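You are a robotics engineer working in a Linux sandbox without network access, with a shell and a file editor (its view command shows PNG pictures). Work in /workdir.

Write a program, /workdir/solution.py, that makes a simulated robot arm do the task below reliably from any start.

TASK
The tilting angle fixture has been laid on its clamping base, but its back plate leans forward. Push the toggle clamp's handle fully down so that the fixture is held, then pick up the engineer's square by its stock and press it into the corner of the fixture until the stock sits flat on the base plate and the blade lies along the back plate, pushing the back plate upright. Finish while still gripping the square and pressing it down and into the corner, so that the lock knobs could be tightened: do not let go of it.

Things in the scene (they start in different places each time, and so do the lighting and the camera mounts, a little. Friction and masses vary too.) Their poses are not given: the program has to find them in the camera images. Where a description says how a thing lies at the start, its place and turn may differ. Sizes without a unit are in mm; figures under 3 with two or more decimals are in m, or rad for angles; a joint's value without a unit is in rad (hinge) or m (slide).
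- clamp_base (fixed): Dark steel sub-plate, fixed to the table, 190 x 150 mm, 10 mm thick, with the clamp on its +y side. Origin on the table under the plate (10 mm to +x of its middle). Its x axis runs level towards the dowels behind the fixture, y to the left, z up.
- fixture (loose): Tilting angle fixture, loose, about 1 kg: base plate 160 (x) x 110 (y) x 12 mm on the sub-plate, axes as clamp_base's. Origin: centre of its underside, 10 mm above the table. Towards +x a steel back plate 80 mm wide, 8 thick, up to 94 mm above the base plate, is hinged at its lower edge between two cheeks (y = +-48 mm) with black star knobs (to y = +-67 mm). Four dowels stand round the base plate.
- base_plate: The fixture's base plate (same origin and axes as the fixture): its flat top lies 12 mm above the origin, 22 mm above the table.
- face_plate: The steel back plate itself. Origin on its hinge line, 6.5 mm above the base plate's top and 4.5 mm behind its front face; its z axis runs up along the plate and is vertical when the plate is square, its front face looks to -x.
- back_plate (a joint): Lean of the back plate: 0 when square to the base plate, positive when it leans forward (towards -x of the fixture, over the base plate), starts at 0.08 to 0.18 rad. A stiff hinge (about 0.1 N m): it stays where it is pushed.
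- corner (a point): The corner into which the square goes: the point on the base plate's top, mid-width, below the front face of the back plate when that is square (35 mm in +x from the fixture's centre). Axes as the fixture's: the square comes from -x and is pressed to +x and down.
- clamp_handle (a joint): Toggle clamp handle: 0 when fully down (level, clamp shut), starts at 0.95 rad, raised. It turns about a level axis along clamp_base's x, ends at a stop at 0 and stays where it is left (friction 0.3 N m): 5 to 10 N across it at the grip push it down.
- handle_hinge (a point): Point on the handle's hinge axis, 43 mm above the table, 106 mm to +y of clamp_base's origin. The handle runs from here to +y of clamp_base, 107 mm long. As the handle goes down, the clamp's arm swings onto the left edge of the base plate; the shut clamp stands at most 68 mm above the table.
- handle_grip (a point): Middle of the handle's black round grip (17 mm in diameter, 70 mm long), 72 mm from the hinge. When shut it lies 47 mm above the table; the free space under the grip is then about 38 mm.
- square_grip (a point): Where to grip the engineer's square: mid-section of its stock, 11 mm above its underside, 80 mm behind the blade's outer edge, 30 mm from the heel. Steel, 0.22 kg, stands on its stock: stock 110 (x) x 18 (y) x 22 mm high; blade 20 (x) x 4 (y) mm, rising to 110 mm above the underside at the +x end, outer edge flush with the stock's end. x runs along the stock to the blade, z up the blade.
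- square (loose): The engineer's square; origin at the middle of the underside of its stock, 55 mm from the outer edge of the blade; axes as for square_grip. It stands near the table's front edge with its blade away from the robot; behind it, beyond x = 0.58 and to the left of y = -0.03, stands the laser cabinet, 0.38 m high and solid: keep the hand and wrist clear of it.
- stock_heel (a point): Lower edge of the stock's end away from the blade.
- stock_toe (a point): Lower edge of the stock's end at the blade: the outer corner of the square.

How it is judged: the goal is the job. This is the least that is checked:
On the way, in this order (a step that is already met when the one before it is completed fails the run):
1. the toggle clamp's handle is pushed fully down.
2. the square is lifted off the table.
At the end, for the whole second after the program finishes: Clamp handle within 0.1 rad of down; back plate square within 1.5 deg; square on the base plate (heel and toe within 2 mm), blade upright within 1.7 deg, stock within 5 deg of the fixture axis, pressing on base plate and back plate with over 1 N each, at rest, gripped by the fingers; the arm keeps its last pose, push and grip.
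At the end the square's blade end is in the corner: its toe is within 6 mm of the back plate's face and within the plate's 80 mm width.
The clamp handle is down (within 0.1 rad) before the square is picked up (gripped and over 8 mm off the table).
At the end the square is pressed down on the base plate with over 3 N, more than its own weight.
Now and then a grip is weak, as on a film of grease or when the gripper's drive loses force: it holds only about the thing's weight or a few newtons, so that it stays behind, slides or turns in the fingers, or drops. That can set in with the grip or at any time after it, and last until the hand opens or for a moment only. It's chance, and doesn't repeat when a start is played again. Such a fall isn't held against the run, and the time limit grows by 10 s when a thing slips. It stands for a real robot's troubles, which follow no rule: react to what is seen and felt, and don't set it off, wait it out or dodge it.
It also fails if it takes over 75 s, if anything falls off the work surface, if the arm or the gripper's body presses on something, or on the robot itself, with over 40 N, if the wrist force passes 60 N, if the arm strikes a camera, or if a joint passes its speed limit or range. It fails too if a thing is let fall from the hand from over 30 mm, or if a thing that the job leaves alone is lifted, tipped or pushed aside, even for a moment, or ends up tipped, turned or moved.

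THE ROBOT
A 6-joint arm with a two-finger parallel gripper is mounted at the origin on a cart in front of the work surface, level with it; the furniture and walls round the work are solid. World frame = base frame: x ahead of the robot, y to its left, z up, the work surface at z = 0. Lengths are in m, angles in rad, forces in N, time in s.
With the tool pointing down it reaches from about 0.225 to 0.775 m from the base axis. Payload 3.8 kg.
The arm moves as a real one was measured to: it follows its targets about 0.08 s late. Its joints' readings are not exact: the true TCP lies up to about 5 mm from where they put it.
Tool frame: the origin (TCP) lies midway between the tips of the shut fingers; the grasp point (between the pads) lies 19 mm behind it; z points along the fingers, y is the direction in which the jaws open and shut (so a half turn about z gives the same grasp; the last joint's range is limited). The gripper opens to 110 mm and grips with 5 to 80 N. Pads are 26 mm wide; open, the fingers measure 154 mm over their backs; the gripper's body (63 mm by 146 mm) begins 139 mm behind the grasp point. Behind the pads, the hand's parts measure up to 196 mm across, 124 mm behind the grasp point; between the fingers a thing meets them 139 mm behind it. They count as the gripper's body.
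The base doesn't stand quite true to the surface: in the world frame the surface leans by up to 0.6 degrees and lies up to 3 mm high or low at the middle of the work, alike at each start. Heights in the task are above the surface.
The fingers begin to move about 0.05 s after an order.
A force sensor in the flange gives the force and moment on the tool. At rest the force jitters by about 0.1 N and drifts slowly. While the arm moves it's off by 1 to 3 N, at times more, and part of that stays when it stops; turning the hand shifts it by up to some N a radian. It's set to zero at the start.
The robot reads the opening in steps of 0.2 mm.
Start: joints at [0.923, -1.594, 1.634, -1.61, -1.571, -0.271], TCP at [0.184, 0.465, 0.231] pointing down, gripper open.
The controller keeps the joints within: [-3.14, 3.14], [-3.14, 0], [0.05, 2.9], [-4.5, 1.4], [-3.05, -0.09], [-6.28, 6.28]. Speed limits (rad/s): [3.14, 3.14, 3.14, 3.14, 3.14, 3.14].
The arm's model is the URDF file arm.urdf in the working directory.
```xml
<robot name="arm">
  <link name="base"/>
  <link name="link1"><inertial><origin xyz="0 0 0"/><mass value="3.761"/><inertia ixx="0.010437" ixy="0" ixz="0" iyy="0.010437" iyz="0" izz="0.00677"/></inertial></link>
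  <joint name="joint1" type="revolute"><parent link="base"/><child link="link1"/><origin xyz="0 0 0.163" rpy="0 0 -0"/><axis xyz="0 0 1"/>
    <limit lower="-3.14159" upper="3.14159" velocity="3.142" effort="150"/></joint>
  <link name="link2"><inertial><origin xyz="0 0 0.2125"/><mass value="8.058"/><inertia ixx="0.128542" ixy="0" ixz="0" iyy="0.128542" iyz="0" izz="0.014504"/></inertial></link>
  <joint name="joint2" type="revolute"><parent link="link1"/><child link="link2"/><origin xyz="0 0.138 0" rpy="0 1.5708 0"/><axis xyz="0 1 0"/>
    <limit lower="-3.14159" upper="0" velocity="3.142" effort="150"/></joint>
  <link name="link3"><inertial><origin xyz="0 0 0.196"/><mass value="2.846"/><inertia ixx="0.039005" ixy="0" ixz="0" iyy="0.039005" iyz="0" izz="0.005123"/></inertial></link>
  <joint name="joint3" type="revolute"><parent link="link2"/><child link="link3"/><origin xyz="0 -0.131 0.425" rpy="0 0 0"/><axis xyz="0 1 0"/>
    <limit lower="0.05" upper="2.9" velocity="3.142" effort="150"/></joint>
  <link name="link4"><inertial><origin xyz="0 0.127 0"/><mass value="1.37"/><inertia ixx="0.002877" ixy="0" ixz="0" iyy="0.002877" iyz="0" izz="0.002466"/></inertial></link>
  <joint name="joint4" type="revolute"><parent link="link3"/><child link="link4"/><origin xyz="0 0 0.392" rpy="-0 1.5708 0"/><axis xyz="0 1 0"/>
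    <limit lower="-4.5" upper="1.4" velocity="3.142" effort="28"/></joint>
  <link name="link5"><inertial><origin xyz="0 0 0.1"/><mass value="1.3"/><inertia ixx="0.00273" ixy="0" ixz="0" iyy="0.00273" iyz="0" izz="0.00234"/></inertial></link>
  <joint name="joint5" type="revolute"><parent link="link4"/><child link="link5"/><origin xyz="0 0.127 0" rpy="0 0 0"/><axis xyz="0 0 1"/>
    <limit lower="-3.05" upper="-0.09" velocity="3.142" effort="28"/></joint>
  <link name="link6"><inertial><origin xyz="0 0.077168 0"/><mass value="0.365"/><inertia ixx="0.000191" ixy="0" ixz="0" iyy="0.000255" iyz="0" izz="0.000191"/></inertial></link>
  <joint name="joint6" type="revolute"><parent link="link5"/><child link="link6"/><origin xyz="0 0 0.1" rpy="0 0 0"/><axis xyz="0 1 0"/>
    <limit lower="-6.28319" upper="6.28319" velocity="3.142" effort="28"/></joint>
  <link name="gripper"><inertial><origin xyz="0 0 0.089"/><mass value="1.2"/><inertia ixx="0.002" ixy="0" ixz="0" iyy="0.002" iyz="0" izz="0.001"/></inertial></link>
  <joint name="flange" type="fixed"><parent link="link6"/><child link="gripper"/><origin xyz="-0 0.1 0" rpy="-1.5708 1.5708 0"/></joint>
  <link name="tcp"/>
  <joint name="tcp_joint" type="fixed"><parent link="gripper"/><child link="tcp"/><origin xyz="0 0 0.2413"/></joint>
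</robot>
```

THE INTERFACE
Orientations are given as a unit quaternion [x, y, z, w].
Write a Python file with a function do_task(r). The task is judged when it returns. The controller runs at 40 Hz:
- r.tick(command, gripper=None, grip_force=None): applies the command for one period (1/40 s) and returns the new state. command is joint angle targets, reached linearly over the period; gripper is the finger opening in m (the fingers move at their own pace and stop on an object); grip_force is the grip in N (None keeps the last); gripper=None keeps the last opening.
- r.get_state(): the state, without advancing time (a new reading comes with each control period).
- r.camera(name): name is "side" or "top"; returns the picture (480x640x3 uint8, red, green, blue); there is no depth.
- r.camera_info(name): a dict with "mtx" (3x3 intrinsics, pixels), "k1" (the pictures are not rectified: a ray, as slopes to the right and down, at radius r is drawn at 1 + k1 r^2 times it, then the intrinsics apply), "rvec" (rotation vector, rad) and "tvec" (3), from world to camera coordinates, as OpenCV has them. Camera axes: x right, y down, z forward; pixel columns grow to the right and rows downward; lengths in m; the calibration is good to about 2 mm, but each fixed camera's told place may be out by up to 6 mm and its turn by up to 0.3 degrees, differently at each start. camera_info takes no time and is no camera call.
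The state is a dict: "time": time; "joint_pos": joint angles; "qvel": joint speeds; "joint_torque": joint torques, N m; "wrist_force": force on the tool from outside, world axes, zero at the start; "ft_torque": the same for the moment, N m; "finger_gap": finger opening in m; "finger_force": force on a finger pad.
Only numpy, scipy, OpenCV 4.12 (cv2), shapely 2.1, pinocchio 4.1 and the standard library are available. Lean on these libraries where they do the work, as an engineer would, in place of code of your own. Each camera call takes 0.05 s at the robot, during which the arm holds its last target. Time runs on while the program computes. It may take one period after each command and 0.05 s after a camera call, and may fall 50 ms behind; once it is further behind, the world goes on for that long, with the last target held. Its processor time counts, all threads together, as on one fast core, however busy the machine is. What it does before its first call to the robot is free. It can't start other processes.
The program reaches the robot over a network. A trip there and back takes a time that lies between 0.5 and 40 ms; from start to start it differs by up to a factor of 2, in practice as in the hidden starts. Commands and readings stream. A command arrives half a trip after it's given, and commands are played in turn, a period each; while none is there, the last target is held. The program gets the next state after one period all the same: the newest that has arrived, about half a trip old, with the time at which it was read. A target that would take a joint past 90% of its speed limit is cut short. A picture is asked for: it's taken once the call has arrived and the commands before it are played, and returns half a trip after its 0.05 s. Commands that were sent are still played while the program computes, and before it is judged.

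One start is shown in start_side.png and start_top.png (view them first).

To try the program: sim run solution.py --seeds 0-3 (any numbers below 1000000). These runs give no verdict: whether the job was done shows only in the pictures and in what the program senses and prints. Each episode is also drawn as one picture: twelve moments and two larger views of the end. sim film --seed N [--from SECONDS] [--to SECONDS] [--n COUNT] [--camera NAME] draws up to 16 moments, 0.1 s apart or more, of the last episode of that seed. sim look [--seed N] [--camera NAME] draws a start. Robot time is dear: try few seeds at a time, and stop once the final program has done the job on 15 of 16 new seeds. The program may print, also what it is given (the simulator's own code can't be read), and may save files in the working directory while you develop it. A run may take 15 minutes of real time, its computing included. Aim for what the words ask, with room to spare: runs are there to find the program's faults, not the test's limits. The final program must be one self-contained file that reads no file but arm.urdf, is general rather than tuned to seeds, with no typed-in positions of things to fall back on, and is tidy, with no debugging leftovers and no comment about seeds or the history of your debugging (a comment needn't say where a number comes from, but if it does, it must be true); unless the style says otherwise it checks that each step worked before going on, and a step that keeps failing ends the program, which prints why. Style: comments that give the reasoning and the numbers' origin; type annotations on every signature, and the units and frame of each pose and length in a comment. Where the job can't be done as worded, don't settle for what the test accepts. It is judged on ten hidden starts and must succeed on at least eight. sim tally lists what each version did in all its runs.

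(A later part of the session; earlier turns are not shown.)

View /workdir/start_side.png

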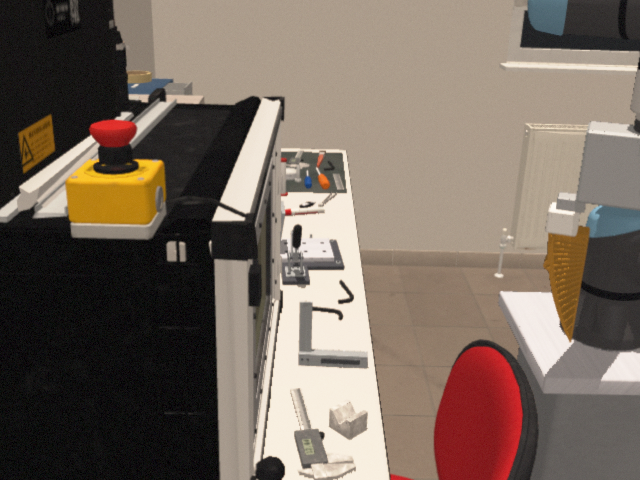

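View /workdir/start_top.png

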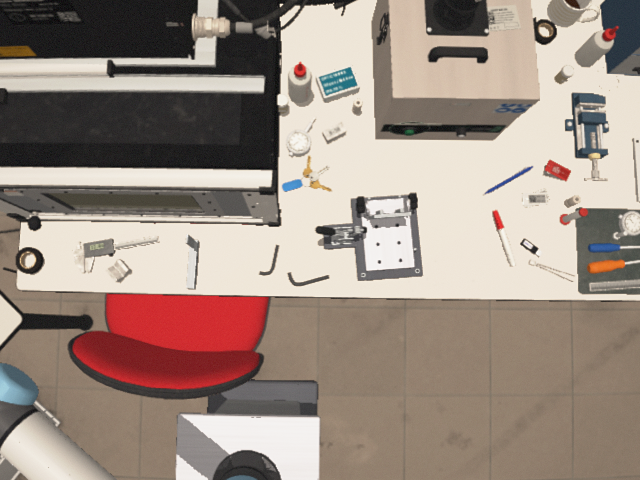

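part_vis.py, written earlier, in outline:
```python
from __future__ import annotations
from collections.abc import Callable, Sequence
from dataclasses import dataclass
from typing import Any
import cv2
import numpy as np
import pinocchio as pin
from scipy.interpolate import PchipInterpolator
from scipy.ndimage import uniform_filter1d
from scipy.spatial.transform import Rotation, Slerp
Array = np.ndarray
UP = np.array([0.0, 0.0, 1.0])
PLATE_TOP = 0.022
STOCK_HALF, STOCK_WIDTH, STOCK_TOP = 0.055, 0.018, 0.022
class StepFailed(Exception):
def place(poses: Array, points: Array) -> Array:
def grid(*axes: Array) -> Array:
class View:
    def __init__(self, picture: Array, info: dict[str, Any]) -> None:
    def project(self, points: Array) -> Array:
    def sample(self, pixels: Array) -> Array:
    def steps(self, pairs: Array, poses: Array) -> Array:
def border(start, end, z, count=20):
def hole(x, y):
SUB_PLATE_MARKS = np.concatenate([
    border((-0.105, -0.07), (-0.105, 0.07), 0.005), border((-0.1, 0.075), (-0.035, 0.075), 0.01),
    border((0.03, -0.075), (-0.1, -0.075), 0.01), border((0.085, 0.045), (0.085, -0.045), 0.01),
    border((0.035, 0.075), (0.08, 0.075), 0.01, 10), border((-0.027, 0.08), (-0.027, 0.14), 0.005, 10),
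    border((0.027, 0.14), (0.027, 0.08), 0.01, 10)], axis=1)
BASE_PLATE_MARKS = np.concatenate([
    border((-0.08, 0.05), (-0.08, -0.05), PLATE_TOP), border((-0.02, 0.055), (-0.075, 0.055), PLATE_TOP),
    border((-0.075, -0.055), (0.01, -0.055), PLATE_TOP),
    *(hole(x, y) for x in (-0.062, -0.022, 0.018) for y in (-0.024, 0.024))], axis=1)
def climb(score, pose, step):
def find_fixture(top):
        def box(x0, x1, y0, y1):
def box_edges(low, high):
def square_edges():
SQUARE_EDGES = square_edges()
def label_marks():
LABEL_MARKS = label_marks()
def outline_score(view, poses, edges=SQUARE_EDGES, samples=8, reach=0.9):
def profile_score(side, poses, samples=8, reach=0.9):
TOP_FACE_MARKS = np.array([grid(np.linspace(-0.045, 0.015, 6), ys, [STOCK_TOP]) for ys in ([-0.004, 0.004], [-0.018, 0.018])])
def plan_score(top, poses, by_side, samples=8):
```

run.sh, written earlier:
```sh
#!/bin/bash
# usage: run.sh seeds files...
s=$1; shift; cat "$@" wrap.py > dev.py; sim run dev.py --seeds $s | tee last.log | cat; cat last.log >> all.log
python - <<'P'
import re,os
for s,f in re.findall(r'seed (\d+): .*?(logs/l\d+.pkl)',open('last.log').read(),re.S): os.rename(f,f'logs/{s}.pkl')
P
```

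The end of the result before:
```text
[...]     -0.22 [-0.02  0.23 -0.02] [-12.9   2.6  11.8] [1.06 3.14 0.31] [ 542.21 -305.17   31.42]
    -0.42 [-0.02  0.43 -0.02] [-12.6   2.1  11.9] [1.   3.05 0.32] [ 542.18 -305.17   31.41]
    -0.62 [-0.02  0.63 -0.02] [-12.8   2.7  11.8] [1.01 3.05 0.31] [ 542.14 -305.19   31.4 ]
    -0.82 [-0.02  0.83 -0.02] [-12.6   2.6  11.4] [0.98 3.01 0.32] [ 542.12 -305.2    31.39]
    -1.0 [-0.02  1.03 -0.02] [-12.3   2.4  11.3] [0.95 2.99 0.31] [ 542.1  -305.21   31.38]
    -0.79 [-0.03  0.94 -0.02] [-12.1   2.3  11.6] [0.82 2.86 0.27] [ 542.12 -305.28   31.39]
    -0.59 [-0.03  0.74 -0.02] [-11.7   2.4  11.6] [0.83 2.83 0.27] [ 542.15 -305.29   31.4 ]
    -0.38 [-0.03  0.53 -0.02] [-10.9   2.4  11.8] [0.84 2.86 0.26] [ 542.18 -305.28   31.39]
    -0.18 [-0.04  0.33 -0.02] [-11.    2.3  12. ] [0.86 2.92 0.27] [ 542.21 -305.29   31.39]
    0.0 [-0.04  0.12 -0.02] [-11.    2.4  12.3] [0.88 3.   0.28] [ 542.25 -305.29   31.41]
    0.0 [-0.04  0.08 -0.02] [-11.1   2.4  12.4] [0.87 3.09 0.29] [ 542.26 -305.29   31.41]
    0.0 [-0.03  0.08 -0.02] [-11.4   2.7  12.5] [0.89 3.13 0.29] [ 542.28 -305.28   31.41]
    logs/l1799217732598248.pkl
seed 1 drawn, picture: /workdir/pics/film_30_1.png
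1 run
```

```bash
cd /workdir; cat > endv.py <<'E'
import sys,pickle; from part_vis import *
d=pickle.load(open(f'logs/{sys.argv[1]}.pkl','rb'));I=d['info']
def V(n,k):
    ps=[p for p in d['pics'] if p[0]==n]; ks=sorted({p[1] for p in ps}); return View(np.mean([p[2] for p in ps if p[1]==ks[k]],0),I[n])
v0=V('top',0);v=V('top',-1);cl,f0=find_fixture(v0)
_,f=climb(lambda p:v.steps(BASE_PLATE_MARKS,p).mean(1),f0,(.002,.002,.02));print(f0,f)
o=[]
for w,ff in((v0,f0),(v,f)):
    X,Y=np.meshgrid(np.arange(.1,-.13,-.0003),np.arange(.08,-.1,-.0003),indexing='ij')
    im=cv2.remap(w.picture,w.project(place(ff,np.stack([X,Y,0*X+.116],-1).reshape(-1,3))).reshape(*X.shape,2),None,cv2.INTER_CUBIC).clip(0,255).astype(np.uint8)
    cv2.rectangle(im,(133,190),(400,217),(255,0,0),1);o.append(im)
s=V('side',-2);c=s.project(np.r_[f[:2],.07]).astype(int)
o.append(cv2.resize(s.picture[c[1]-64:c[1]+64,c[0]-40:c[0]+60],(600,o[0].shape[0]),interpolation=cv2.INTER_CUBIC).clip(0,255).astype(np.uint8))
cv2.imwrite('m.png',np.hstack(o)[...,::-1])
E
python endv.py 1
```

View /workdir/m.png

```text
[ 0.54435526 -0.31472775 -0.03296488] [ 0.54435526 -0.31472775 -0.03296488]
```

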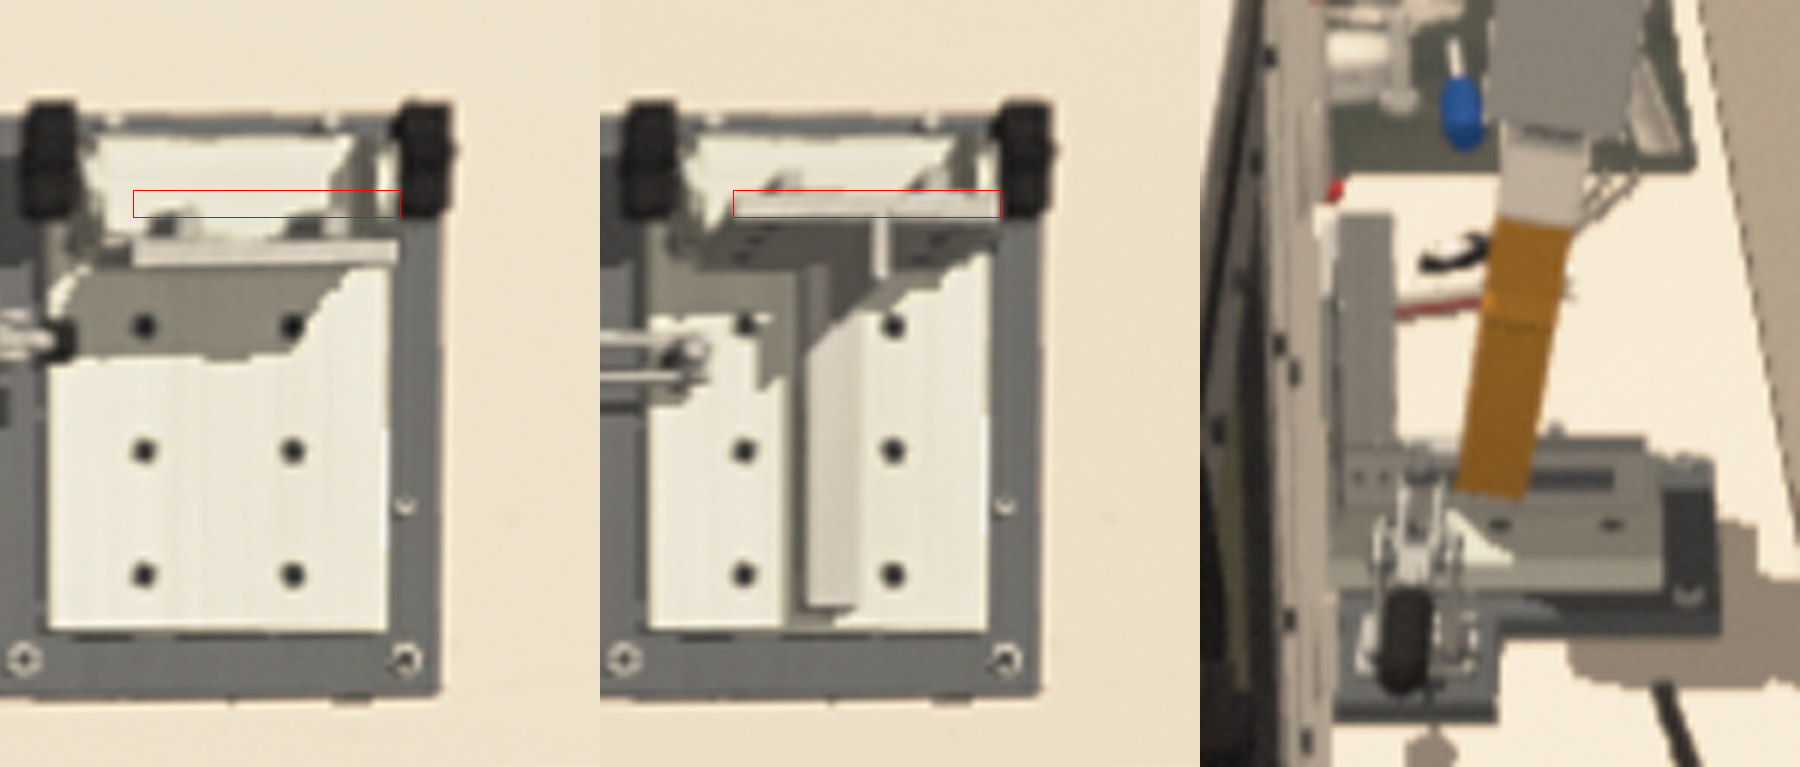

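```bash
cd /workdir; cat > solution.py <<'E'
"""Shut the toggle clamp, then square the fixture's back plate with the engineer's square.

The cameras may be a centimetre out and the arm 5 mm, so pictures only give the layout. Heights are
felt, the side camera is corrected against the fingertips, and the square is seated by force.

Units are m, rad, N and s. Points and rotations are in the world (robot base) frame unless a comment
names another. A "pose" is (x, y, yaw) of a thing that stands level. Sizes of things are those of the
task description unless a comment gives another origin.
"""
from __future__ import annotations

from collections.abc import Callable, Sequence
from dataclasses import dataclass
from typing import Any, TypeVar

import cv2
import numpy as np
import pinocchio as pin
from scipy.interpolate import PchipInterpolator
from scipy.spatial.transform import Rotation, Slerp

Array = np.ndarray
Numbers = Sequence[float] | Array
Result = TypeVar("Result")

UP = np.array([0.0, 0.0, 1.0])
PERIOD = 1 / 40  # s, control period
ATTEMPTS = 3     # tries at a step before the program gives up

# The things (m).
PLATE_TOP = 0.022  # base plate's top above the table
CORNER_X = 0.035   # the corner, in the fixture's frame
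TOE_X = 0.055      # blade's outer edge, in the square's frame
STOCK_TOP = 0.022  # stock's top above its underside

# Free space (m).
TRAVEL_Z = 0.17  # fingertips clear the raised handle (0.135) and the blade (0.11)
LANE_X = 0.47    # the hand, 0.08 in radius, passes the cabinet (x > 0.58) with 0.03 to spare

# The grip. Stock and blade as plain steel bars have their centre of mass at x = 6 mm in the square's
# frame. The pads resist turning poorly, so the stock is held near there: it hangs level, and pressing
# loads heel and toe alike. Leaning the hand back keeps its body as far from the cabinet as an upright
# grip near the heel would.
GRIP_X = 0.004                   # m, in the square's frame
LEAN = np.radians(10)            # rad
TIP_DIP = 0.013 * np.sin(LEAN)   # m, lowest corner of the leaning 26 mm pad below the TCP
GRIP_Z = TIP_DIP + 0.0045        # m, TCP above the stock's underside: only the square may touch down
GRIP_FORCE = 70.0                # N
HELD_GAP = (0.013, 0.0185)       # m; at GRIP_FORCE the soft pads read 15.4 mm on the 18 mm stock

# Seating.
PRESS_FORCE = 12.0  # N, down and ahead: far above the 3 N asked for, friction and the sensor's drift
SLIDE_FORCE = 6.0   # N down while sliding: 0.3 N m about the heel against the hinge's 0.1 N m
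STANDOFF = 0.030    # m, toe to corner at touch-down: the plate's top leans out by up to 17 mm
SIDESTEP = -0.008   # m, y in the fixture's frame: keeps the left finger off the clamp's arm


class StepFailed(Exception):
    """A step did not do what it should; the message says why."""


class GripSlid(StepFailed):
    """The square is still between the fingers, but has moved in them."""


# ---------------------------------------------------------------------------------------- geometry

def place(poses: Array, points: Array) -> Array:
    """World points (pose, point, 3) of points given in the frames of things at the poses."""
    poses = np.atleast_2d(poses)
    cos, sin = np.cos(poses[:, 2:]), np.sin(poses[:, 2:])
    x, y, z = np.atleast_2d(points).T
    return np.stack([poses[:, :1] + cos * x - sin * y, poses[:, 1:2] + sin * x + cos * y, z + 0 * cos], -1)


def at(pose: Array, x: float, y: float, z: float) -> Array:
    """World point at (x, y) in the frame of the thing at the pose, and at world height z."""
    return place(pose, np.array([x, y, z]))[0, 0]


def at_height(point: Array, z: float) -> Array:
    """The world point straight above or below this one at height z."""
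    return np.array([point[0], point[1], z])


def grid(*axes: Numbers) -> Array:
    """All combinations of the axes' values, one to a row."""
    return np.stack(np.meshgrid(*axes, indexing="ij"), -1).reshape(-1, len(axes))


def hand(yaw: float, back: float = 0.0, right: float = 0.0) -> Array:
    """Tool rotation: fingers down, jaws across the heading yaw, the body leaning back or to the right."""
    return Rotation.from_euler("ZYX", [yaw, -back, right]).as_matrix() @ np.diag([-1.0, 1.0, -1.0])


# ------------------------------------------------------------------------------------------ vision

class View:
    """A picture and its calibration. Brightness is logarithmic, so that lighting cancels in differences."""

    def __init__(self, picture: Array, info: dict[str, Any]) -> None:
        # The blur evens out jagged edges; the 20 grey levels keep noise in black areas from counting.
        self.log = np.log(cv2.GaussianBlur(picture.astype(np.float32), (0, 0), 0.5) + 20.0)
        self.rot = cv2.Rodrigues(np.asarray(info["rvec"], float))[0]  # world to camera
        self.shift = np.asarray(info["tvec"], float).ravel()
        self.mtx, self.k1 = np.asarray(info["mtx"]), info["k1"]
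        self.eye = -self.rot.T @ self.shift  # the camera's place in the world

    def project(self, points: Array) -> Array:
        """Pixels of world points (cv2.projectPoints also builds Jacobians: too slow for millions)."""
        cam = points @ self.rot.T + self.shift
        slope = cam[..., :2] / cam[..., 2:]
        slope = slope * (1 + self.k1 * (slope * slope).sum(-1, keepdims=True))
        return (slope * np.diag(self.mtx)[:2] + self.mtx[:2, 2]).astype(np.float32)

    def sample(self, pixels: Array) -> Array:
        """Log colour (..., 3) at pixels (..., 2)."""
        rows = pixels.reshape(len(pixels), -1, 2)
        values = cv2.remap(self.log, rows, None, cv2.INTER_LINEAR, borderMode=cv2.BORDER_REPLICATE)
        return values.reshape(*pixels.shape[:-1], 3)

    def contrast(self, marks: Array, poses: Array) -> Array:
        """Light minus dark (pose, pair) for marks: (2, pair, 3) light and dark points in a thing's frame."""
        grey = self.sample(self.project(place(poses, marks.reshape(-1, 3)))).mean(-1)
        light, dark = np.split(grey, 2, axis=1)
        return light - dark


def border(start: Numbers, end: Numbers, z: float, count: int = 20) -> Array:
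    """Marks 2 mm (a pixel) either side of a level edge that is light on its left."""
    line = np.linspace((*start, z), (*end, z), count)
    left = np.cross(UP, line[-1] - line[0])
    left *= 0.002 / np.linalg.norm(left)
    return np.stack([line + left, line - left])


def hole(x: float, y: float) -> Array:
    """Marks round and in a dark hole at (x, y) of the base plate."""
    angle = np.arange(8) * np.pi / 4
    ring = np.c_[np.cos(angle), np.sin(angle), 0 * angle]
    return np.stack([0.007 * ring, 0.001 * ring]) + (x, y, PLATE_TOP)


def box_edges(low: Numbers, high: Numbers) -> Array:
    """The edges of a box as (12, 4, 3): both ends, then the normals of the two faces that meet there."""
    bounds, edges = np.array([low, high]), []
    for i, j in ((0, 1), (1, 2), (2, 0)):
        for side_i, side_j in grid([0, 1], [0, 1]):
            ends = bounds.copy()
            ends[:, i], ends[:, j] = bounds[side_i, i], bounds[side_j, j]
            edges.append([*ends, np.eye(3)[i] * (2 * side_i - 1), np.eye(3)[j] * (2 * side_j - 1)])
    return np.array(edges)


def square_edges() -> Array:
    """Edges of stock and blade in the square's frame, without the blade's root and its 4 mm ends."""
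    stock = box_edges((-TOE_X, -0.009, 0.0), (TOE_X, 0.009, STOCK_TOP))
    blade = box_edges((0.035, -0.002, STOCK_TOP), (TOE_X, 0.002, 0.110))
    edges = np.concatenate([stock, blade[blade[:, 1, 2] > STOCK_TOP]])
    return edges[np.linalg.norm(edges[:, 1] - edges[:, 0], axis=1) > 0.01]


# Each thing's looks in its own frame, z above the table (m). The tongue under the clamp (54 mm wide, to
# y = 145 mm), the six holes and the stock's dark label (x = -43 to 19 mm, z = 7 to 15 mm) were measured
# in rectified pictures. Edges whose dark flank faces the top camera are marked at half height.
SUB_PLATE_MARKS = np.concatenate([
    border((-0.105, -0.07), (-0.105, 0.07), 0.005), border((-0.1, 0.075), (-0.035, 0.075), 0.01),
    border((0.03, -0.075), (-0.1, -0.075), 0.01), border((0.085, 0.045), (0.085, -0.045), 0.01),
    border((0.035, 0.075), (0.08, 0.075), 0.01, 10), border((-0.027, 0.08), (-0.027, 0.14), 0.005, 10),
    border((0.027, 0.14), (0.027, 0.08), 0.01, 10)], axis=1)
BASE_PLATE_MARKS = np.concatenate([
    border((-0.08, 0.05), (-0.08, -0.05), PLATE_TOP), border((-0.02, 0.055), (-0.075, 0.055), PLATE_TOP),
    border((-0.075, -0.055), (0.01, -0.055), PLATE_TOP),
    *(hole(x, y) for x, y in grid([-0.062, -0.022, 0.018], [-0.024, 0.024]))], axis=1)
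LABEL_MARKS = np.array([
    [*grid(np.linspace(-0.039, 0.015, 5), [0.009], [0.0035, 0.0185]), *grid([-0.049, 0.025], [0.009], [0.011])],
    [*grid(np.linspace(-0.039, 0.015, 5), [0.009], [0.0105, 0.0115]), *grid([-0.039, 0.015], [0.009], [0.011])]])
STOCK_TOP_MARKS = np.array([grid(np.linspace(-0.045, 0.015, 6), [-y, y], [STOCK_TOP]) for y in (0.004, 0.018)])
SQUARE_EDGES = square_edges()


def climb(score: Callable[[Array], Array], pose: Array, step: Numbers) -> tuple[float, Array]:
    """Best score and pose near a pose, on ever finer grids (the scores are too rough for gradients)."""
    offsets = grid(*[np.arange(-2, 3)] * 3) * step
    for _ in range(5):
        poses = pose + offsets
        scores = score(poses)
        pose, offsets = poses[scores.argmax()], offsets * 0.55
    return float(scores.max()), pose


def find_fixture(top: View) -> tuple[Array, Array]:
    """Poses of the clamp base and of the fixture, from the dark frame round the light base plate."""
    cell, half = 0.003, 55  # m to a cell of the plan view; cells from a template's middle to its edge
    xs, ys = np.arange(0.25, 0.90, cell), np.arange(-0.70, 0.20, cell)  # the bench beside the cabinet
    plan = np.exp(top.sample(top.project(grid(xs, ys, [0.015]).reshape(len(xs), len(ys), 3))).mean(-1))
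    span = np.arange(-half, half + 1) * cell

    def box(yaw: float, x0: float, x1: float, y0: float, y1: float) -> Array:
        """Template cells within a rectangle of the clamp base's frame."""
        u, v, _ = place(np.array([0, 0, -yaw]), grid(span, span, [0.0])).T.reshape(3, len(span), len(span))
        return (u > x0) & (u < x1) & (v > y0) & (v < y1)

    best, guess = -1.0, np.zeros(3)
    for yaw in np.radians(np.arange(-60, 61, 3)):
        dark = box(yaw, -0.105, 0.085, -0.075, 0.075) | box(yaw, -0.027, 0.027, 0.0, 0.145)
        dark &= ~box(yaw, -0.08, 0.08, -0.055, 0.055)
        used = box(yaw, -0.12, 0.1, -0.09, 0.09) | box(yaw, -0.04, 0.04, 0.0, 0.16)
        used &= ~box(yaw, 0.015, 0.08, -0.055, 0.055)  # the back plate's looks change with the light
        match = cv2.matchTemplate(plan, np.float32(~dark), cv2.TM_CCOEFF_NORMED, mask=np.float32(used))
        _, score, _, (col, row) = cv2.minMaxLoc(np.nan_to_num(match, posinf=0.0))
        if score > best:
            best, guess = score, np.array([xs[row + half], ys[col + half], yaw])
    if best < 0.5:  # true matches were seen to score 0.66 to 0.84
        raise StepFailed(f"the fixture is not to be seen (best match {best:.2f})")
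    step = (0.002, 0.002, 0.02)
    _, clamp = climb(lambda poses: top.contrast(SUB_PLATE_MARKS, poses).mean(1), guess, step)
    _, fixture = climb(lambda poses: top.contrast(BASE_PLATE_MARKS, poses).mean(1), guess, step)
    return clamp, fixture


def saturate(contrast: Array) -> Array:
    """Contrast squeezed into -1..1, so that one black edge cannot outvote several faint ones."""
    return contrast / (np.abs(contrast) + 0.12)


def outline_score(view: View, poses: Array, samples: int, reach: float) -> Array:
    """How well (0..1) colour steps, taken reach pixels either side, follow the square's visible edges."""
    start, end = place(poses, SQUARE_EDGES[:, 0]), place(poses, SQUARE_EDGES[:, 1])
    facing = [(place(poses * (0, 0, 1), SQUARE_EDGES[:, k]) * (view.eye - start)).sum(-1) > 0 for k in (2, 3)]
    start, end = view.project(start), view.project(end)
    along = end - start
    length = np.linalg.norm(along, axis=-1) + 1e-6
    across = (along[..., ::-1] * np.float32([-reach, reach]) / length[..., None])[:, :, None]
    share = (np.arange(samples, dtype=np.float32)[:, None] + 0.5) / samples
    pixels = start[:, :, None] + along[:, :, None] * share
    step = saturate(view.sample(pixels + across) - view.sample(pixels - across)).mean(2)
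    weight = (facing[0] | facing[1]) * np.sqrt(length)  # the root gives the short ends a say
    return (np.linalg.norm(step, axis=-1) * weight).sum(1) / (weight.sum(1) * np.sqrt(3))


def side_score(side: View, poses: Array, samples: int = 8, reach: float = 0.9) -> Array:
    """Fit of the square's profile; the label tells it from the fixture's many straight edges."""
    label = saturate(side.contrast(LABEL_MARKS, poses)).mean(1)
    return outline_score(side, poses, samples, reach) + 0.7 * label


def top_score(top: View, poses: Array, by_side: Array, samples: int = 8) -> Array:
    """Fit from above. The steel is about as light as the table: a much darker bar is its shadow."""
    darkness = np.minimum(top.contrast(STOCK_TOP_MARKS, poses) + 0.2, 0.0).mean(1)
    apart = (((poses - by_side) / (0.007, 0.012, 0.06)) ** 2).sum(1)  # the cameras' usual disagreement
    return outline_score(top, poses, samples, 0.9) + 2.0 * darkness - 0.015 * apart


def find_square(top: View, side: View) -> tuple[Array, Array]:
    """Pose of the square standing on the table, as the top and as the side camera has it."""
    # The strip of bench in front of the cabinet, with the blade away from the robot.
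    poses = grid(np.arange(0.43, 0.57, 0.003), np.arange(-0.30, 0.32, 0.005), np.radians(np.arange(-54, 55, 6)))
    scores = np.concatenate([side_score(side, part, 4, 1.5) for part in np.array_split(poses, 30)])
    nearby = grid(np.arange(-7, 8) * 0.003, np.arange(-20, 21) * 0.002, np.arange(-2, 3) * 0.04)
    fits = []
    for _ in range(5):
        guess = poses[scores.argmax()]
        scores[(np.abs(poses - guess) < (0.012, 0.03, 0.3)).all(1)] = 0.0
        side_fit, by_side = climb(lambda p: side_score(side, p), guess, (0.0015, 0.003, 0.04))
        guess = by_side + nearby[top_score(top, by_side + nearby, by_side, 4).argmax()]
        top_fit, by_top = climb(lambda p: top_score(top, p, by_side), guess, (0.0015, 0.001, 0.02))
        fits.append((side_fit + top_fit, by_top, by_side))
    fit, by_top, by_side = max(fits, key=lambda entry: entry[0])
    print('DEV fit',round(fit,2),by_top.round(4),by_side.round(4))
    if fit < 1.1:  # true fits were seen to score 1.28 to 1.87
        raise StepFailed(f"no square is seen standing on the table (best fit {fit:.2f})")
    return by_top, by_side


def camera_error(side: View, tcp: Array, rot: Array) -> Array:
    """World vector from the shut fingertips, as the joints place them, to where the camera shows them."""
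    zoom, half, slack = 4, 20, 12  # samples to a pixel; template's half size and search range in pixels
    # The orange wedge in the tool frame: half thickness at a distance from the tip, measured in pictures.
    wedge = np.concatenate([grid([-0.013, 0.013], [-thick, thick], [-behind])
                            for thick, behind in ((0.0005, 0.0), (0.012, 0.022), (0.03, 0.07))])
    tip = side.project(tcp)
    outline = (side.project(tcp + wedge @ rot.T) - tip + half + 0.5) * zoom - 0.5
    model = np.zeros((2 * half * zoom, 2 * half * zoom), np.float32)
    cv2.fillConvexPoly(model, cv2.convexHull(np.int32(outline.round())), 1.0)
    span = (np.arange(2 * (half + slack) * zoom) + 0.5) / zoom - 0.5 - half - slack
    red, green, blue = np.moveaxis(side.sample(np.float32(np.stack(np.meshgrid(span, span), -1) + tip)), -1, 0)
    orange = np.clip(2 * np.minimum(red - blue, 1.6 * (green - blue)) - 0.4, 0, 1)  # not merely red
    _, score, _, corner = cv2.minMaxLoc(cv2.matchTemplate(orange, model, cv2.TM_CCOEFF_NORMED))
    print('DEV tips',round(score,2))
    if score < 0.7:
        raise StepFailed(f"the fingertips are not to be seen (best match {score:.2f})")
    depth = (side.rot @ tcp + side.shift)[2]
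    return side.rot[:2].T @ (np.array(corner) / zoom - slack) * depth / side.mtx[0, 0]


# --------------------------------------------------------------------------------------------- arm

class Arm:
    """Cartesian motion, touch and pictures on top of the joint interface."""

    def __init__(self, robot: Any) -> None:
        self.model = pin.buildModelFromUrdf("arm.urdf")
        self.data = self.model.createData()
        self.frame = self.model.getFrameId("tcp")
        self.robot = robot
        self.state = robot.get_state()
        self.joints = np.array(self.state["joint_pos"])    # last command
        self.target, self.rot = self.forward(self.joints)  # commanded TCP and tool rotation
        self.lookout = self.target                         # at its start the arm hides nothing from the cameras
        self.opening, self.grip_force = 0.0, 20.0          # commanded, m and N
        self.zero = np.zeros(3)                            # wrist reading that counts as no contact
        self.holding = False

    def forward(self, joints: Array) -> tuple[Array, Array]:
        """TCP and tool rotation at these joint angles."""
        pin.framesForwardKinematics(self.model, self.data, joints)
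        pose = self.data.oMf[self.frame]
        return pose.translation.copy(), pose.rotation.copy()

    @property
    def tcp(self) -> Array:
        """TCP by the joints' readings."""
        return self.forward(np.array(self.state["joint_pos"]))[0]

    @property
    def push(self) -> Array:
        """Force with which the tool presses on the world, since the last tare."""
        return self.zero - self.state["wrist_force"]

    def step(self, target: Array, rot: Array | None = None) -> None:
        """One control period towards a nearby tool pose; notices a square that leaves the fingers."""
        self.target, self.rot = target, self.rot if rot is None else rot
        for _ in range(3):  # Newton's method; the work lies far from any singular pose
            now, now_rot = self.forward(self.joints)
            error = np.r_[self.target - now, pin.log3(self.rot @ now_rot.T)]
            jacobian = pin.computeFrameJacobian(self.model, self.data, self.joints, self.frame,
                                                pin.LOCAL_WORLD_ALIGNED)
            self.joints = self.joints + np.linalg.solve(jacobian, error)
        self.state = self.robot.tick(self.joints, self.opening, self.grip_force)
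        if self.holding and self.state["finger_gap"] < HELD_GAP[0]:
            self.holding = False
            raise StepFailed("the square slipped out of the fingers")

    def rest(self, seconds: float) -> None:
        """Hold the target."""
        for _ in range(round(seconds / PERIOD)):
            self.step(self.target)

    def tare(self) -> None:
        """Zero the wrist force at rest; moving and turning the hand shift it by several newtons."""
        self.rest(0.2)
        readings = []
        for _ in range(4):
            self.step(self.target)
            readings.append(self.state["wrist_force"])
        self.zero = np.mean(readings, axis=0)

    def move(self, points: Sequence[Array], rot: Array | None = None, speed: float = 0.25,
             limit: float = 30.0) -> None:
        """Move smoothly through the points at a mean speed (m/s); a force over limit (N) stops it."""
        route = np.vstack([self.target, *points])
        knots = np.r_[0.0, np.cumsum(np.linalg.norm(np.diff(route, axis=0), axis=1) + 1e-6)]
        path = PchipInterpolator(knots / knots[-1], route)  # never overshoots a point
        ends = Rotation.from_matrix([self.rot, self.rot if rot is None else rot])
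        turn = Slerp([0, 1], ends)
        # The minimum-jerk profile peaks at 5.8 L / T^2, held to 1.2 m/s^2; turning averages 1 rad/s at most.
        seconds = max(knots[-1] / speed, np.sqrt(5.8 * knots[-1] / 1.2), (ends[0].inv() * ends[1]).magnitude())
        for t in np.linspace(0, 1, int(seconds / PERIOD) + 3)[1:]:
            share = min(t ** 3 * (10 - 15 * t + 6 * t * t), 1.0)
            self.step(path(share), turn(share).as_matrix())
            if np.linalg.norm(self.push) > limit:
                self.step(self.tcp)
                raise StepFailed("the hand met something on its way")

    def lower(self, floor: float, speed: float, touched: Callable[[], bool]) -> float | None:
        """Go down at speed (m/s) until touched(); the TCP's height then, or None on reaching height floor."""
        while self.target[2] > floor:
            self.step(self.target - UP * speed * PERIOD)
            if touched():
                found = self.tcp[2]
                self.step(at_height(self.target, found))  # the target runs ahead: take that back at once
                return found
        return None

    def feel_height(self, depth: float, what: str) -> float:
        """TCP height at which the fingertips meet a surface at most depth below them."""
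        self.tare()
        # The soft tips sink 2 mm before the wrist feels 4 N, but the pad's own reading rises at once.
        found = self.lower(self.target[2] - depth, 0.008,
                           lambda: self.state["finger_force"] > 0.15 or self.push[2] < -4.0)
        if found is None:
            raise StepFailed(f"the fingertips did not find {what}")
        self.move([at_height(self.target, found + 0.004)])
        return found

    def jaws(self, opening: float, force: float = 20.0) -> None:
        """Change the opening over 0.25 s, so that the fingers nudge rather than strike, and let it settle."""
        self.grip_force = force
        for self.opening in np.linspace(self.state["finger_gap"], opening, 10):
            self.step(self.target)
        self.rest(0.2)

    def look(self, name: str) -> View:
        """The mean of three pictures, against noise."""
        return View(np.mean([self.robot.camera(name) for _ in range(3)], axis=0), self.robot.camera_info(name))

    def withdraw(self) -> None:
        """Go straight up to travel height, then back to the lane that is clear of the cabinet."""
        x, y, z = self.target
        self.move([np.array([x, y, max(z, TRAVEL_Z - 0.03)]), np.array([min(x, LANE_X), y, TRAVEL_Z])], limit=45.0)


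# ------------------------------------------------------------------------------------------- steps

@dataclass
class Bench:
    """What is known of the things that stay put."""
    clamp: Array    # pose of the clamp base
    fixture: Array  # pose of the fixture
    plate: float    # height of the base plate's top, by the arm's own readings

    @property
    def table(self) -> float:
        """Height of the table near the fixture."""
        return self.plate - PLATE_TOP


def feel_plate(arm: Arm, fixture: Array) -> float:
    """Height of the base plate's top, felt on its free front half."""
    spot = at(fixture, -0.045, -0.005, PLATE_TOP + 0.012)  # table and arm together may be 10 mm out
    arm.move([at_height(spot, TRAVEL_Z)], hand(fixture[2]), speed=0.35)
    arm.move([spot])
    plate = arm.feel_height(0.023, "the base plate")
    arm.move([at_height(spot, TRAVEL_Z)])
    return plate


def shut_clamp(arm: Arm, bench: Bench) -> None:
    """Push the handle along its arc with the edge of the shut fingers, and on until it meets its stop."""

    def on_grip(angle: float) -> Array:
        """Upper side of the handle's grip: 75 mm out from the hinge, 4 + 8.5 mm above the hinge's line."""
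        cos, sin = np.cos(angle), np.sin(angle)
        return at(bench.clamp, 0.0, 0.106 + 0.075 * cos - 0.0125 * sin,
                  bench.table + 0.043 + 0.075 * sin + 0.0125 * cos)

    # The 26 mm edge lies across the grip, which forgives the camera's error. Leaning to the right keeps
    # the body off the cabinet and the finger's flank off the raised handle.
    raised, shut = on_grip(0.95), on_grip(0.0)
    arm.move([at_height(raised, TRAVEL_Z)], hand(bench.clamp[2], right=np.radians(15)))
    arm.move([raised + 0.025 * UP])
    arm.tare()
    arm.move([on_grip(angle) for angle in np.linspace(0.95, 0.03, 12)], speed=0.04)
    # Turning the handle takes 10 N at most, so 17 N is the stop. The tips were seen to sink 4 to 5 mm
    # under that force; a stop felt above the grip's shut height means a handle that is still up.
    stop = arm.lower(shut[2] - 0.010, 0.006, lambda: arm.push[2] < -17.0)
    if stop is None:
        raise StepFailed("the fingers missed the clamp's handle")
    print('DEV handle',round(stop-shut[2],4))
    if stop > shut[2]:
        raise StepFailed("the clamp's handle stuck before it was down")
    arm.withdraw()


def close_on_stock(arm: Arm) -> None:
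    """Shut the fingers, which stand either side of the stock, and check the grip's width and force."""
    for _ in range(ATTEMPTS):
        arm.jaws(0.0, GRIP_FORCE)
        gap, force = arm.state["finger_gap"], arm.state["finger_force"]
        if HELD_GAP[0] < gap < HELD_GAP[1] and force > 0.7 * GRIP_FORCE:
            arm.holding = True
            return
        print(f"Poor grip ({gap * 1000:.1f} mm, {force:.0f} N): opening again.")
        arm.jaws(0.026)
    raise StepFailed("the fingers get no firm grip on the stock")


def take_stock(arm: Arm, stock_top: Array) -> None:
    """Grip the stock at this point of its top, from just above it."""
    underside = stock_top[2] - STOCK_TOP
    arm.jaws(0.044)
    arm.move([at_height(stock_top, arm.target[2])])
    arm.tare()
    # Hex keys may lie close by: the tips stay 10 mm up until they are within 3 mm of the stock's sides.
    arm.move([at_height(stock_top, underside + TIP_DIP + 0.010)], limit=8.0)
    arm.jaws(0.024)
    arm.move([at_height(stock_top, underside + GRIP_Z)], limit=8.0)
    close_on_stock(arm)


def feel_stock(arm: Arm, stock_top: Array) -> float:
    """Height of the stock's top, expected at this point give or take 8 mm."""
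    arm.opening = 0.014  # narrower than the stock, yet one tip or other lands on it from 15 mm aside
    arm.move([stock_top + (TIP_DIP + 0.008) * UP])
    return arm.feel_height(0.017, "the square's stock") - TIP_DIP


def grip_on_table(arm: Arm, bench: Bench, top: View, side: View) -> None:
    """Grip the square where these pictures, taken with the arm out of the way, show it."""
    by_top, by_side = find_square(top, side)
    yaw = by_top[2]  # the top camera is the better judge of yaw and y, the side camera of x
    hover = at(np.array([by_side[0], by_top[1], yaw]), GRIP_X - 0.005, 0.0, bench.table + 0.05)
    arm.opening = 0.0
    arm.move([at_height(hover, TRAVEL_Z)], hand(yaw, LEAN))
    arm.move([hover])
    arm.rest(0.2)
    # With the fingertips this close, camera and arm err alike for them and for the square. What is left
    # is the distance along the line of sight, which the stock's height settles once it has been felt.
    error = camera_error(arm.look("side"), arm.tcp, arm.rot)
    seen = at(np.r_[by_side[:2], yaw], GRIP_X, 0.0, STOCK_TOP) - error

    def on_sight_line(z: float) -> Array:
        """The point at height z that the side camera shows where it shows the grip's place."""
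        ray = seen - side.eye
        return seen + ray * (z - seen[2]) / ray[2]

    guess = on_sight_line(bench.table + STOCK_TOP)
    guess[1] = (guess[1] + at(by_top, GRIP_X, 0.0, 0.0)[1]) / 2
    found = on_sight_line(feel_stock(arm, guess))
    print('DEV cam',error.round(4),'found-guess',(found-guess).round(4),'found-top',(found-at(by_top,GRIP_X,0,0)).round(4)[:2])
    take_stock(arm, found)


def landing_spot(bench: Bench, z: float) -> Array:
    """Where, at height z, the grip is when the square stands ready in front of the corner."""
    return at(bench.fixture, CORNER_X - STANDOFF - TOE_X + GRIP_X, SIDESTEP, z)


def carry(arm: Arm, bench: Bench) -> None:
    """Bring the square over the clamp to 20 mm above its landing spot."""
    high = bench.table + GRIP_Z + 0.088  # 20 mm over the shut clamp
    arm.move([at_height(arm.target, high)])  # straight up: a square that stays behind is not dragged
    # Come in from the front left, so that the blade passes the cabinet, the knob and the back plate.
    via = at(bench.fixture, -0.06, 0.09, high)
    via[0] = min(via[0], LANE_X + 0.03)
    route = [via] if arm.target[1] > via[1] + 0.02 else []
    arm.move([*route, landing_spot(bench, high)], hand(bench.fixture[2], LEAN))
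    arm.move([landing_spot(bench, bench.plate + GRIP_Z + 0.020)])


def set_down(arm: Arm, bench: Bench) -> None:
    """Lower the square until it stands on the base plate; the height tells whether it has slid."""
    expected = bench.plate + GRIP_Z
    arm.tare()
    # Slowly all the way, as the square may hang up to 17 mm lower in the fingers than it did.
    found = arm.lower(expected + 0.003, 0.012, lambda: arm.push[2] < -4.0)
    if found is None:
        found = arm.lower(expected - 0.003, 0.005, lambda: arm.push[2] < -4.0)
    print('DEV landed',found and round(found-expected,4), arm.state['time'])
    if found is None or abs(found - expected) > 0.0025:
        raise GripSlid("the square met the base plate at the wrong height")


def press_into_corner(arm: Arm, bench: Bench) -> None:
    """Slide the square ahead, pushing the back plate up, and build up the forces that seat it.

    The pads let the stock pivot flat under the down force. The back plate gives way to about 1 N at its
    top, so it can only bear PRESS_FORCE near its hinge, that is when it lies along the blade.
    """
    axes = Rotation.from_euler("z", bench.fixture[2]).as_matrix()  # fixture's axes: ahead, left, up
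    corner = at(bench.fixture, CORNER_X, SIDESTEP, 0.0)
    # Contact was measured at 20 to 35 N/mm: 0.004 mm/N removes about a tenth of the error each period,
    # which is stable with five periods of delay.
    gain = 4e-6
    start_z, arrived, steady = arm.tcp[2], False, 0
    for _ in range(round(10.0 / PERIOD)):
        push = arm.push @ axes
        if not arrived and push[0] > 9.0:  # well above sliding friction and the hinge's resistance
            arrived = True
            arm.target = arm.target + axes[:, 0] * ((arm.tcp - arm.target) @ axes[:, 0])
        wanted = np.array([PRESS_FORCE, 0.0, -PRESS_FORCE if arrived else -SLIDE_FORCE])
        shift = gain * (wanted - push)
        if not arrived:
            shift[0] = 0.009 * PERIOD
        arm.step(arm.target + axes @ shift)

        # A hand that sinks is sliding on the stock, and would soon press with its own tips instead.
        tcp = arm.tcp
        if tcp[2] < max(start_z - 0.0015, bench.plate + TIP_DIP + 0.001):
            raise GripSlid("the fingers slid down the stock")
        beyond = (tcp - corner) @ axes[:, 0] + TOE_X - GRIP_X  # toe past the corner, by the top camera
        if beyond > 0.018:  # more than camera and arm can be out
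            raise GripSlid("the fingers slid along the stock")
        seated = arrived and np.abs(wanted - push)[[0, 2]].max() < 2.0
        steady = steady + 1 if seated and arm.state["finger_force"] > 0.7 * GRIP_FORCE else 0
        if steady * PERIOD >= 0.4:
            print('DEV seated',push.round(1),'beyond',round(beyond,4),'sunk',round(start_z-tcp[2],4),'tips',round(tcp[2]-TIP_DIP-bench.plate,4),arm.state['time'])
            if beyond < -0.018:
                raise StepFailed("the square is stopped short of the corner")
            return
    raise GripSlid("the pressing forces do not build up")


def renew_grip(arm: Arm, bench: Bench) -> None:
    """Let the square stand on the base plate, grip it afresh, and lift it 5 mm clear for a new landing."""
    back = -at(bench.fixture * (0, 0, 1), 0.001, 0.0, 0.0)  # 1 mm takes the load off the back plate
    arm.move([arm.tcp + back], limit=45.0)
    arm.holding = False
    arm.jaws(0.026)
    arm.tare()
    arm.move([at_height(arm.target, bench.plate + GRIP_Z)], speed=0.02, limit=8.0)
    close_on_stock(arm)
    arm.move([arm.target + 0.005 * UP + 3 * back])


def seat_square(arm: Arm, bench: Bench) -> None:
    """Set the square down and press it into the corner, gripping anew if it slides."""
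    for _ in range(ATTEMPTS):
        try:
            set_down(arm, bench)
            press_into_corner(arm, bench)
            return
        except GripSlid as why:
            print(f"Weak grip: {why}.")
            renew_grip(arm, bench)
    raise StepFailed("the square keeps sliding in the fingers")


def square_up(arm: Arm, bench: Bench, views: tuple[View, View]) -> None:
    """Fetch the square and seat it; if it is lost on the way, find it again."""
    for attempt in range(ATTEMPTS + 1):
        try:
            if attempt == 0:
                grip_on_table(arm, bench, *views)
            elif not arm.holding:
                recover_square(arm, bench)
            carry(arm, bench)
            seat_square(arm, bench)
            return
        except StepFailed as why:
            print(f"Squaring up failed: {why}.", 'DEV', arm.state['time'])
    raise StepFailed("the square could not be brought into the corner")


def recover_square(arm: Arm, bench: Bench) -> None:
    """Grip a lost square again: by feel if it was lost over the base plate, else from new pictures."""
    below = at_height(arm.target, bench.plate + STOCK_TOP)
    if np.linalg.norm(below - at(bench.fixture, -0.035, SIDESTEP, below[2])) < 0.03:
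        try:
            arm.move([at_height(below, max(arm.target[2], below[2] + 0.012))])
            if abs(feel_stock(arm, below) - below[2]) < 0.002:  # on its side it would be 4 mm lower
                take_stock(arm, below)
                return
        except StepFailed as why:
            print(f"The square does not stand under the hand: {why}.")
    arm.withdraw()
    arm.move([arm.lookout], hand(0.0), speed=0.35)
    arm.rest(0.1)
    grip_on_table(arm, bench, arm.look("top"), arm.look("side"))


def retry(arm: Arm, step: Callable[[], Result]) -> Result:
    """Run a step of the empty hand, drawing back after each failure."""
    for _ in range(ATTEMPTS - 1):
        try:
            return step()
        except StepFailed as why:
            print(f"Trying again: {why}.")
            arm.withdraw()
    return step()


def do_task(r: Any) -> None:
    """Shut the clamp, seat the square, and return still gripping and pressing it."""
    arm = Arm(r)
    try:
        clamp, fixture = retry(arm, lambda: find_fixture(arm.look("top")))
        views = arm.look("top"), arm.look("side")
        bench = Bench(clamp, fixture, retry(arm, lambda: feel_plate(arm, fixture)))
        print('DEV',clamp.round(3),round(bench.plate,4))
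        retry(arm, lambda: shut_clamp(arm, bench))
        square_up(arm, bench, views)
        print("Done: the clamp is shut and the square is pressed into the corner.")
    except StepFailed as why:
        print(f"Stopped: {why}.")
E
./run.sh 2-5 solution.py
```

```text
seed 2: ran (31.22 s, 1.68 s of it while the program computed)
  peaks (forces smoothed over 0.04 s; joint_speed as a share of its limit): {'wrist_N': 16.98, 'joint_speed': 0.58}
  printed:
    DEV [ 0.561 -0.299  0.03 ] 0.0268
    DEV handle -0.0052
    DEV fit 1.46 [ 0.4924 -0.0497  0.0035] [ 0.496  -0.0318  0.013 ]
    DEV tips 0.98
    DEV cam [ 0.0062  0.004  -0.0093] found-guess [-0.0002 -0.0022 -0.0024] found-top [-0.0031  0.0002]
    DEV landed -0.001 25.5667
    DEV seated [ 10.8  -0.6 -12.7] beyond -0.0039 sunk -0.0003 tips 0.0038 29.9167
    Done: the clamp is shut and the square is pressed into the corner.
    logs/l1799218043268731.pkl
seed 3: ran (34.92 s, 1.68 s of it while the program computed)
  peaks (forces smoothed over 0.04 s; joint_speed as a share of its limit): {'wrist_N': 18.91, 'joint_speed': 0.6}
  printed:
    DEV [ 0.559 -0.392  0.482] 0.0276
    DEV handle -0.0068
    DEV fit 1.77 [0.4935 0.06   0.4654] [0.4937 0.0606 0.4522]
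    DEV tips 0.98
    DEV cam [-0.002  -0.0012  0.0027] found-guess [-0.0001  0.0026 -0.0032] found-top [0.0023 0.0108]
    DEV landed -0.0008 27.4083
    DEV seated [ 10.5  -0.9 -11.6] beyond 0.0053 sunk -0.0002 tips 0.0039 33.6083
    Done: the clamp is shut and the square is pressed into the corner.
    logs/l1799218045709434.pkl
seed 4: ran (33.35 s, 1.71 s of it while the program computed)
  peaks (forces smoothed over 0.04 s; joint_speed as a share of its limit): {'wrist_N': 17.17, 'joint_speed': 0.6}
  printed:
    DEV [ 0.547 -0.377 -0.442] 0.027
    DEV handle -0.0044
    DEV fit 1.63 [0.4892 0.0465 0.6424] [0.497  0.0546 0.6379]
    DEV tips 0.98
    DEV cam [ 0.002   0.0022 -0.0051] found-guess [-0.0001 -0.0014 -0.0024] found-top [0.0058 0.0015]
    DEV landed -0.0009 26.8417
    DEV seated [ 10.9  -0.5 -12.8] beyond 0.0074 sunk -0.0005 tips 0.0041 32.0417
    Done: the clamp is shut and the square is pressed into the corner.
    logs/l1799218043670886.pkl
seed 5: ran (33.04 s, 1.67 s of it while the program computed)
  peaks (forces smoothed over 0.04 s; joint_speed as a share of its limit): {'wrist_N': 17.52, 'joint_speed': 0.58}
  printed:
    DEV [ 0.571 -0.331 -0.015] 0.027
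    DEV handle -0.0051
    DEV fit 1.77 [0.4878 0.0272 0.2425] [0.4915 0.0279 0.241 ]
    DEV tips 0.98
    DEV cam [-0.0008  0.0004 -0.0008] found-guess [-0.0002 -0.0007 -0.0026] found-top [0.0046 0.0033]
    DEV landed -0.0008 26.3583
    DEV seated [ 10.7  -1.3 -12.3] beyond 0.0054 sunk -0.0005 tips 0.0042 31.7333
    Done: the clamp is shut and the square is pressed into the corner.
    logs/l1799218044713714.pkl
seed 2 drawn, picture: /workdir/pics/film_34_2.png
seed 3 drawn, picture: /workdir/pics/film_34_3.png
seed 4 drawn, picture: /workdir/pics/film_34_4.png
seed 5 drawn, picture: /workdir/pics/film_34_5.png
4 run
```

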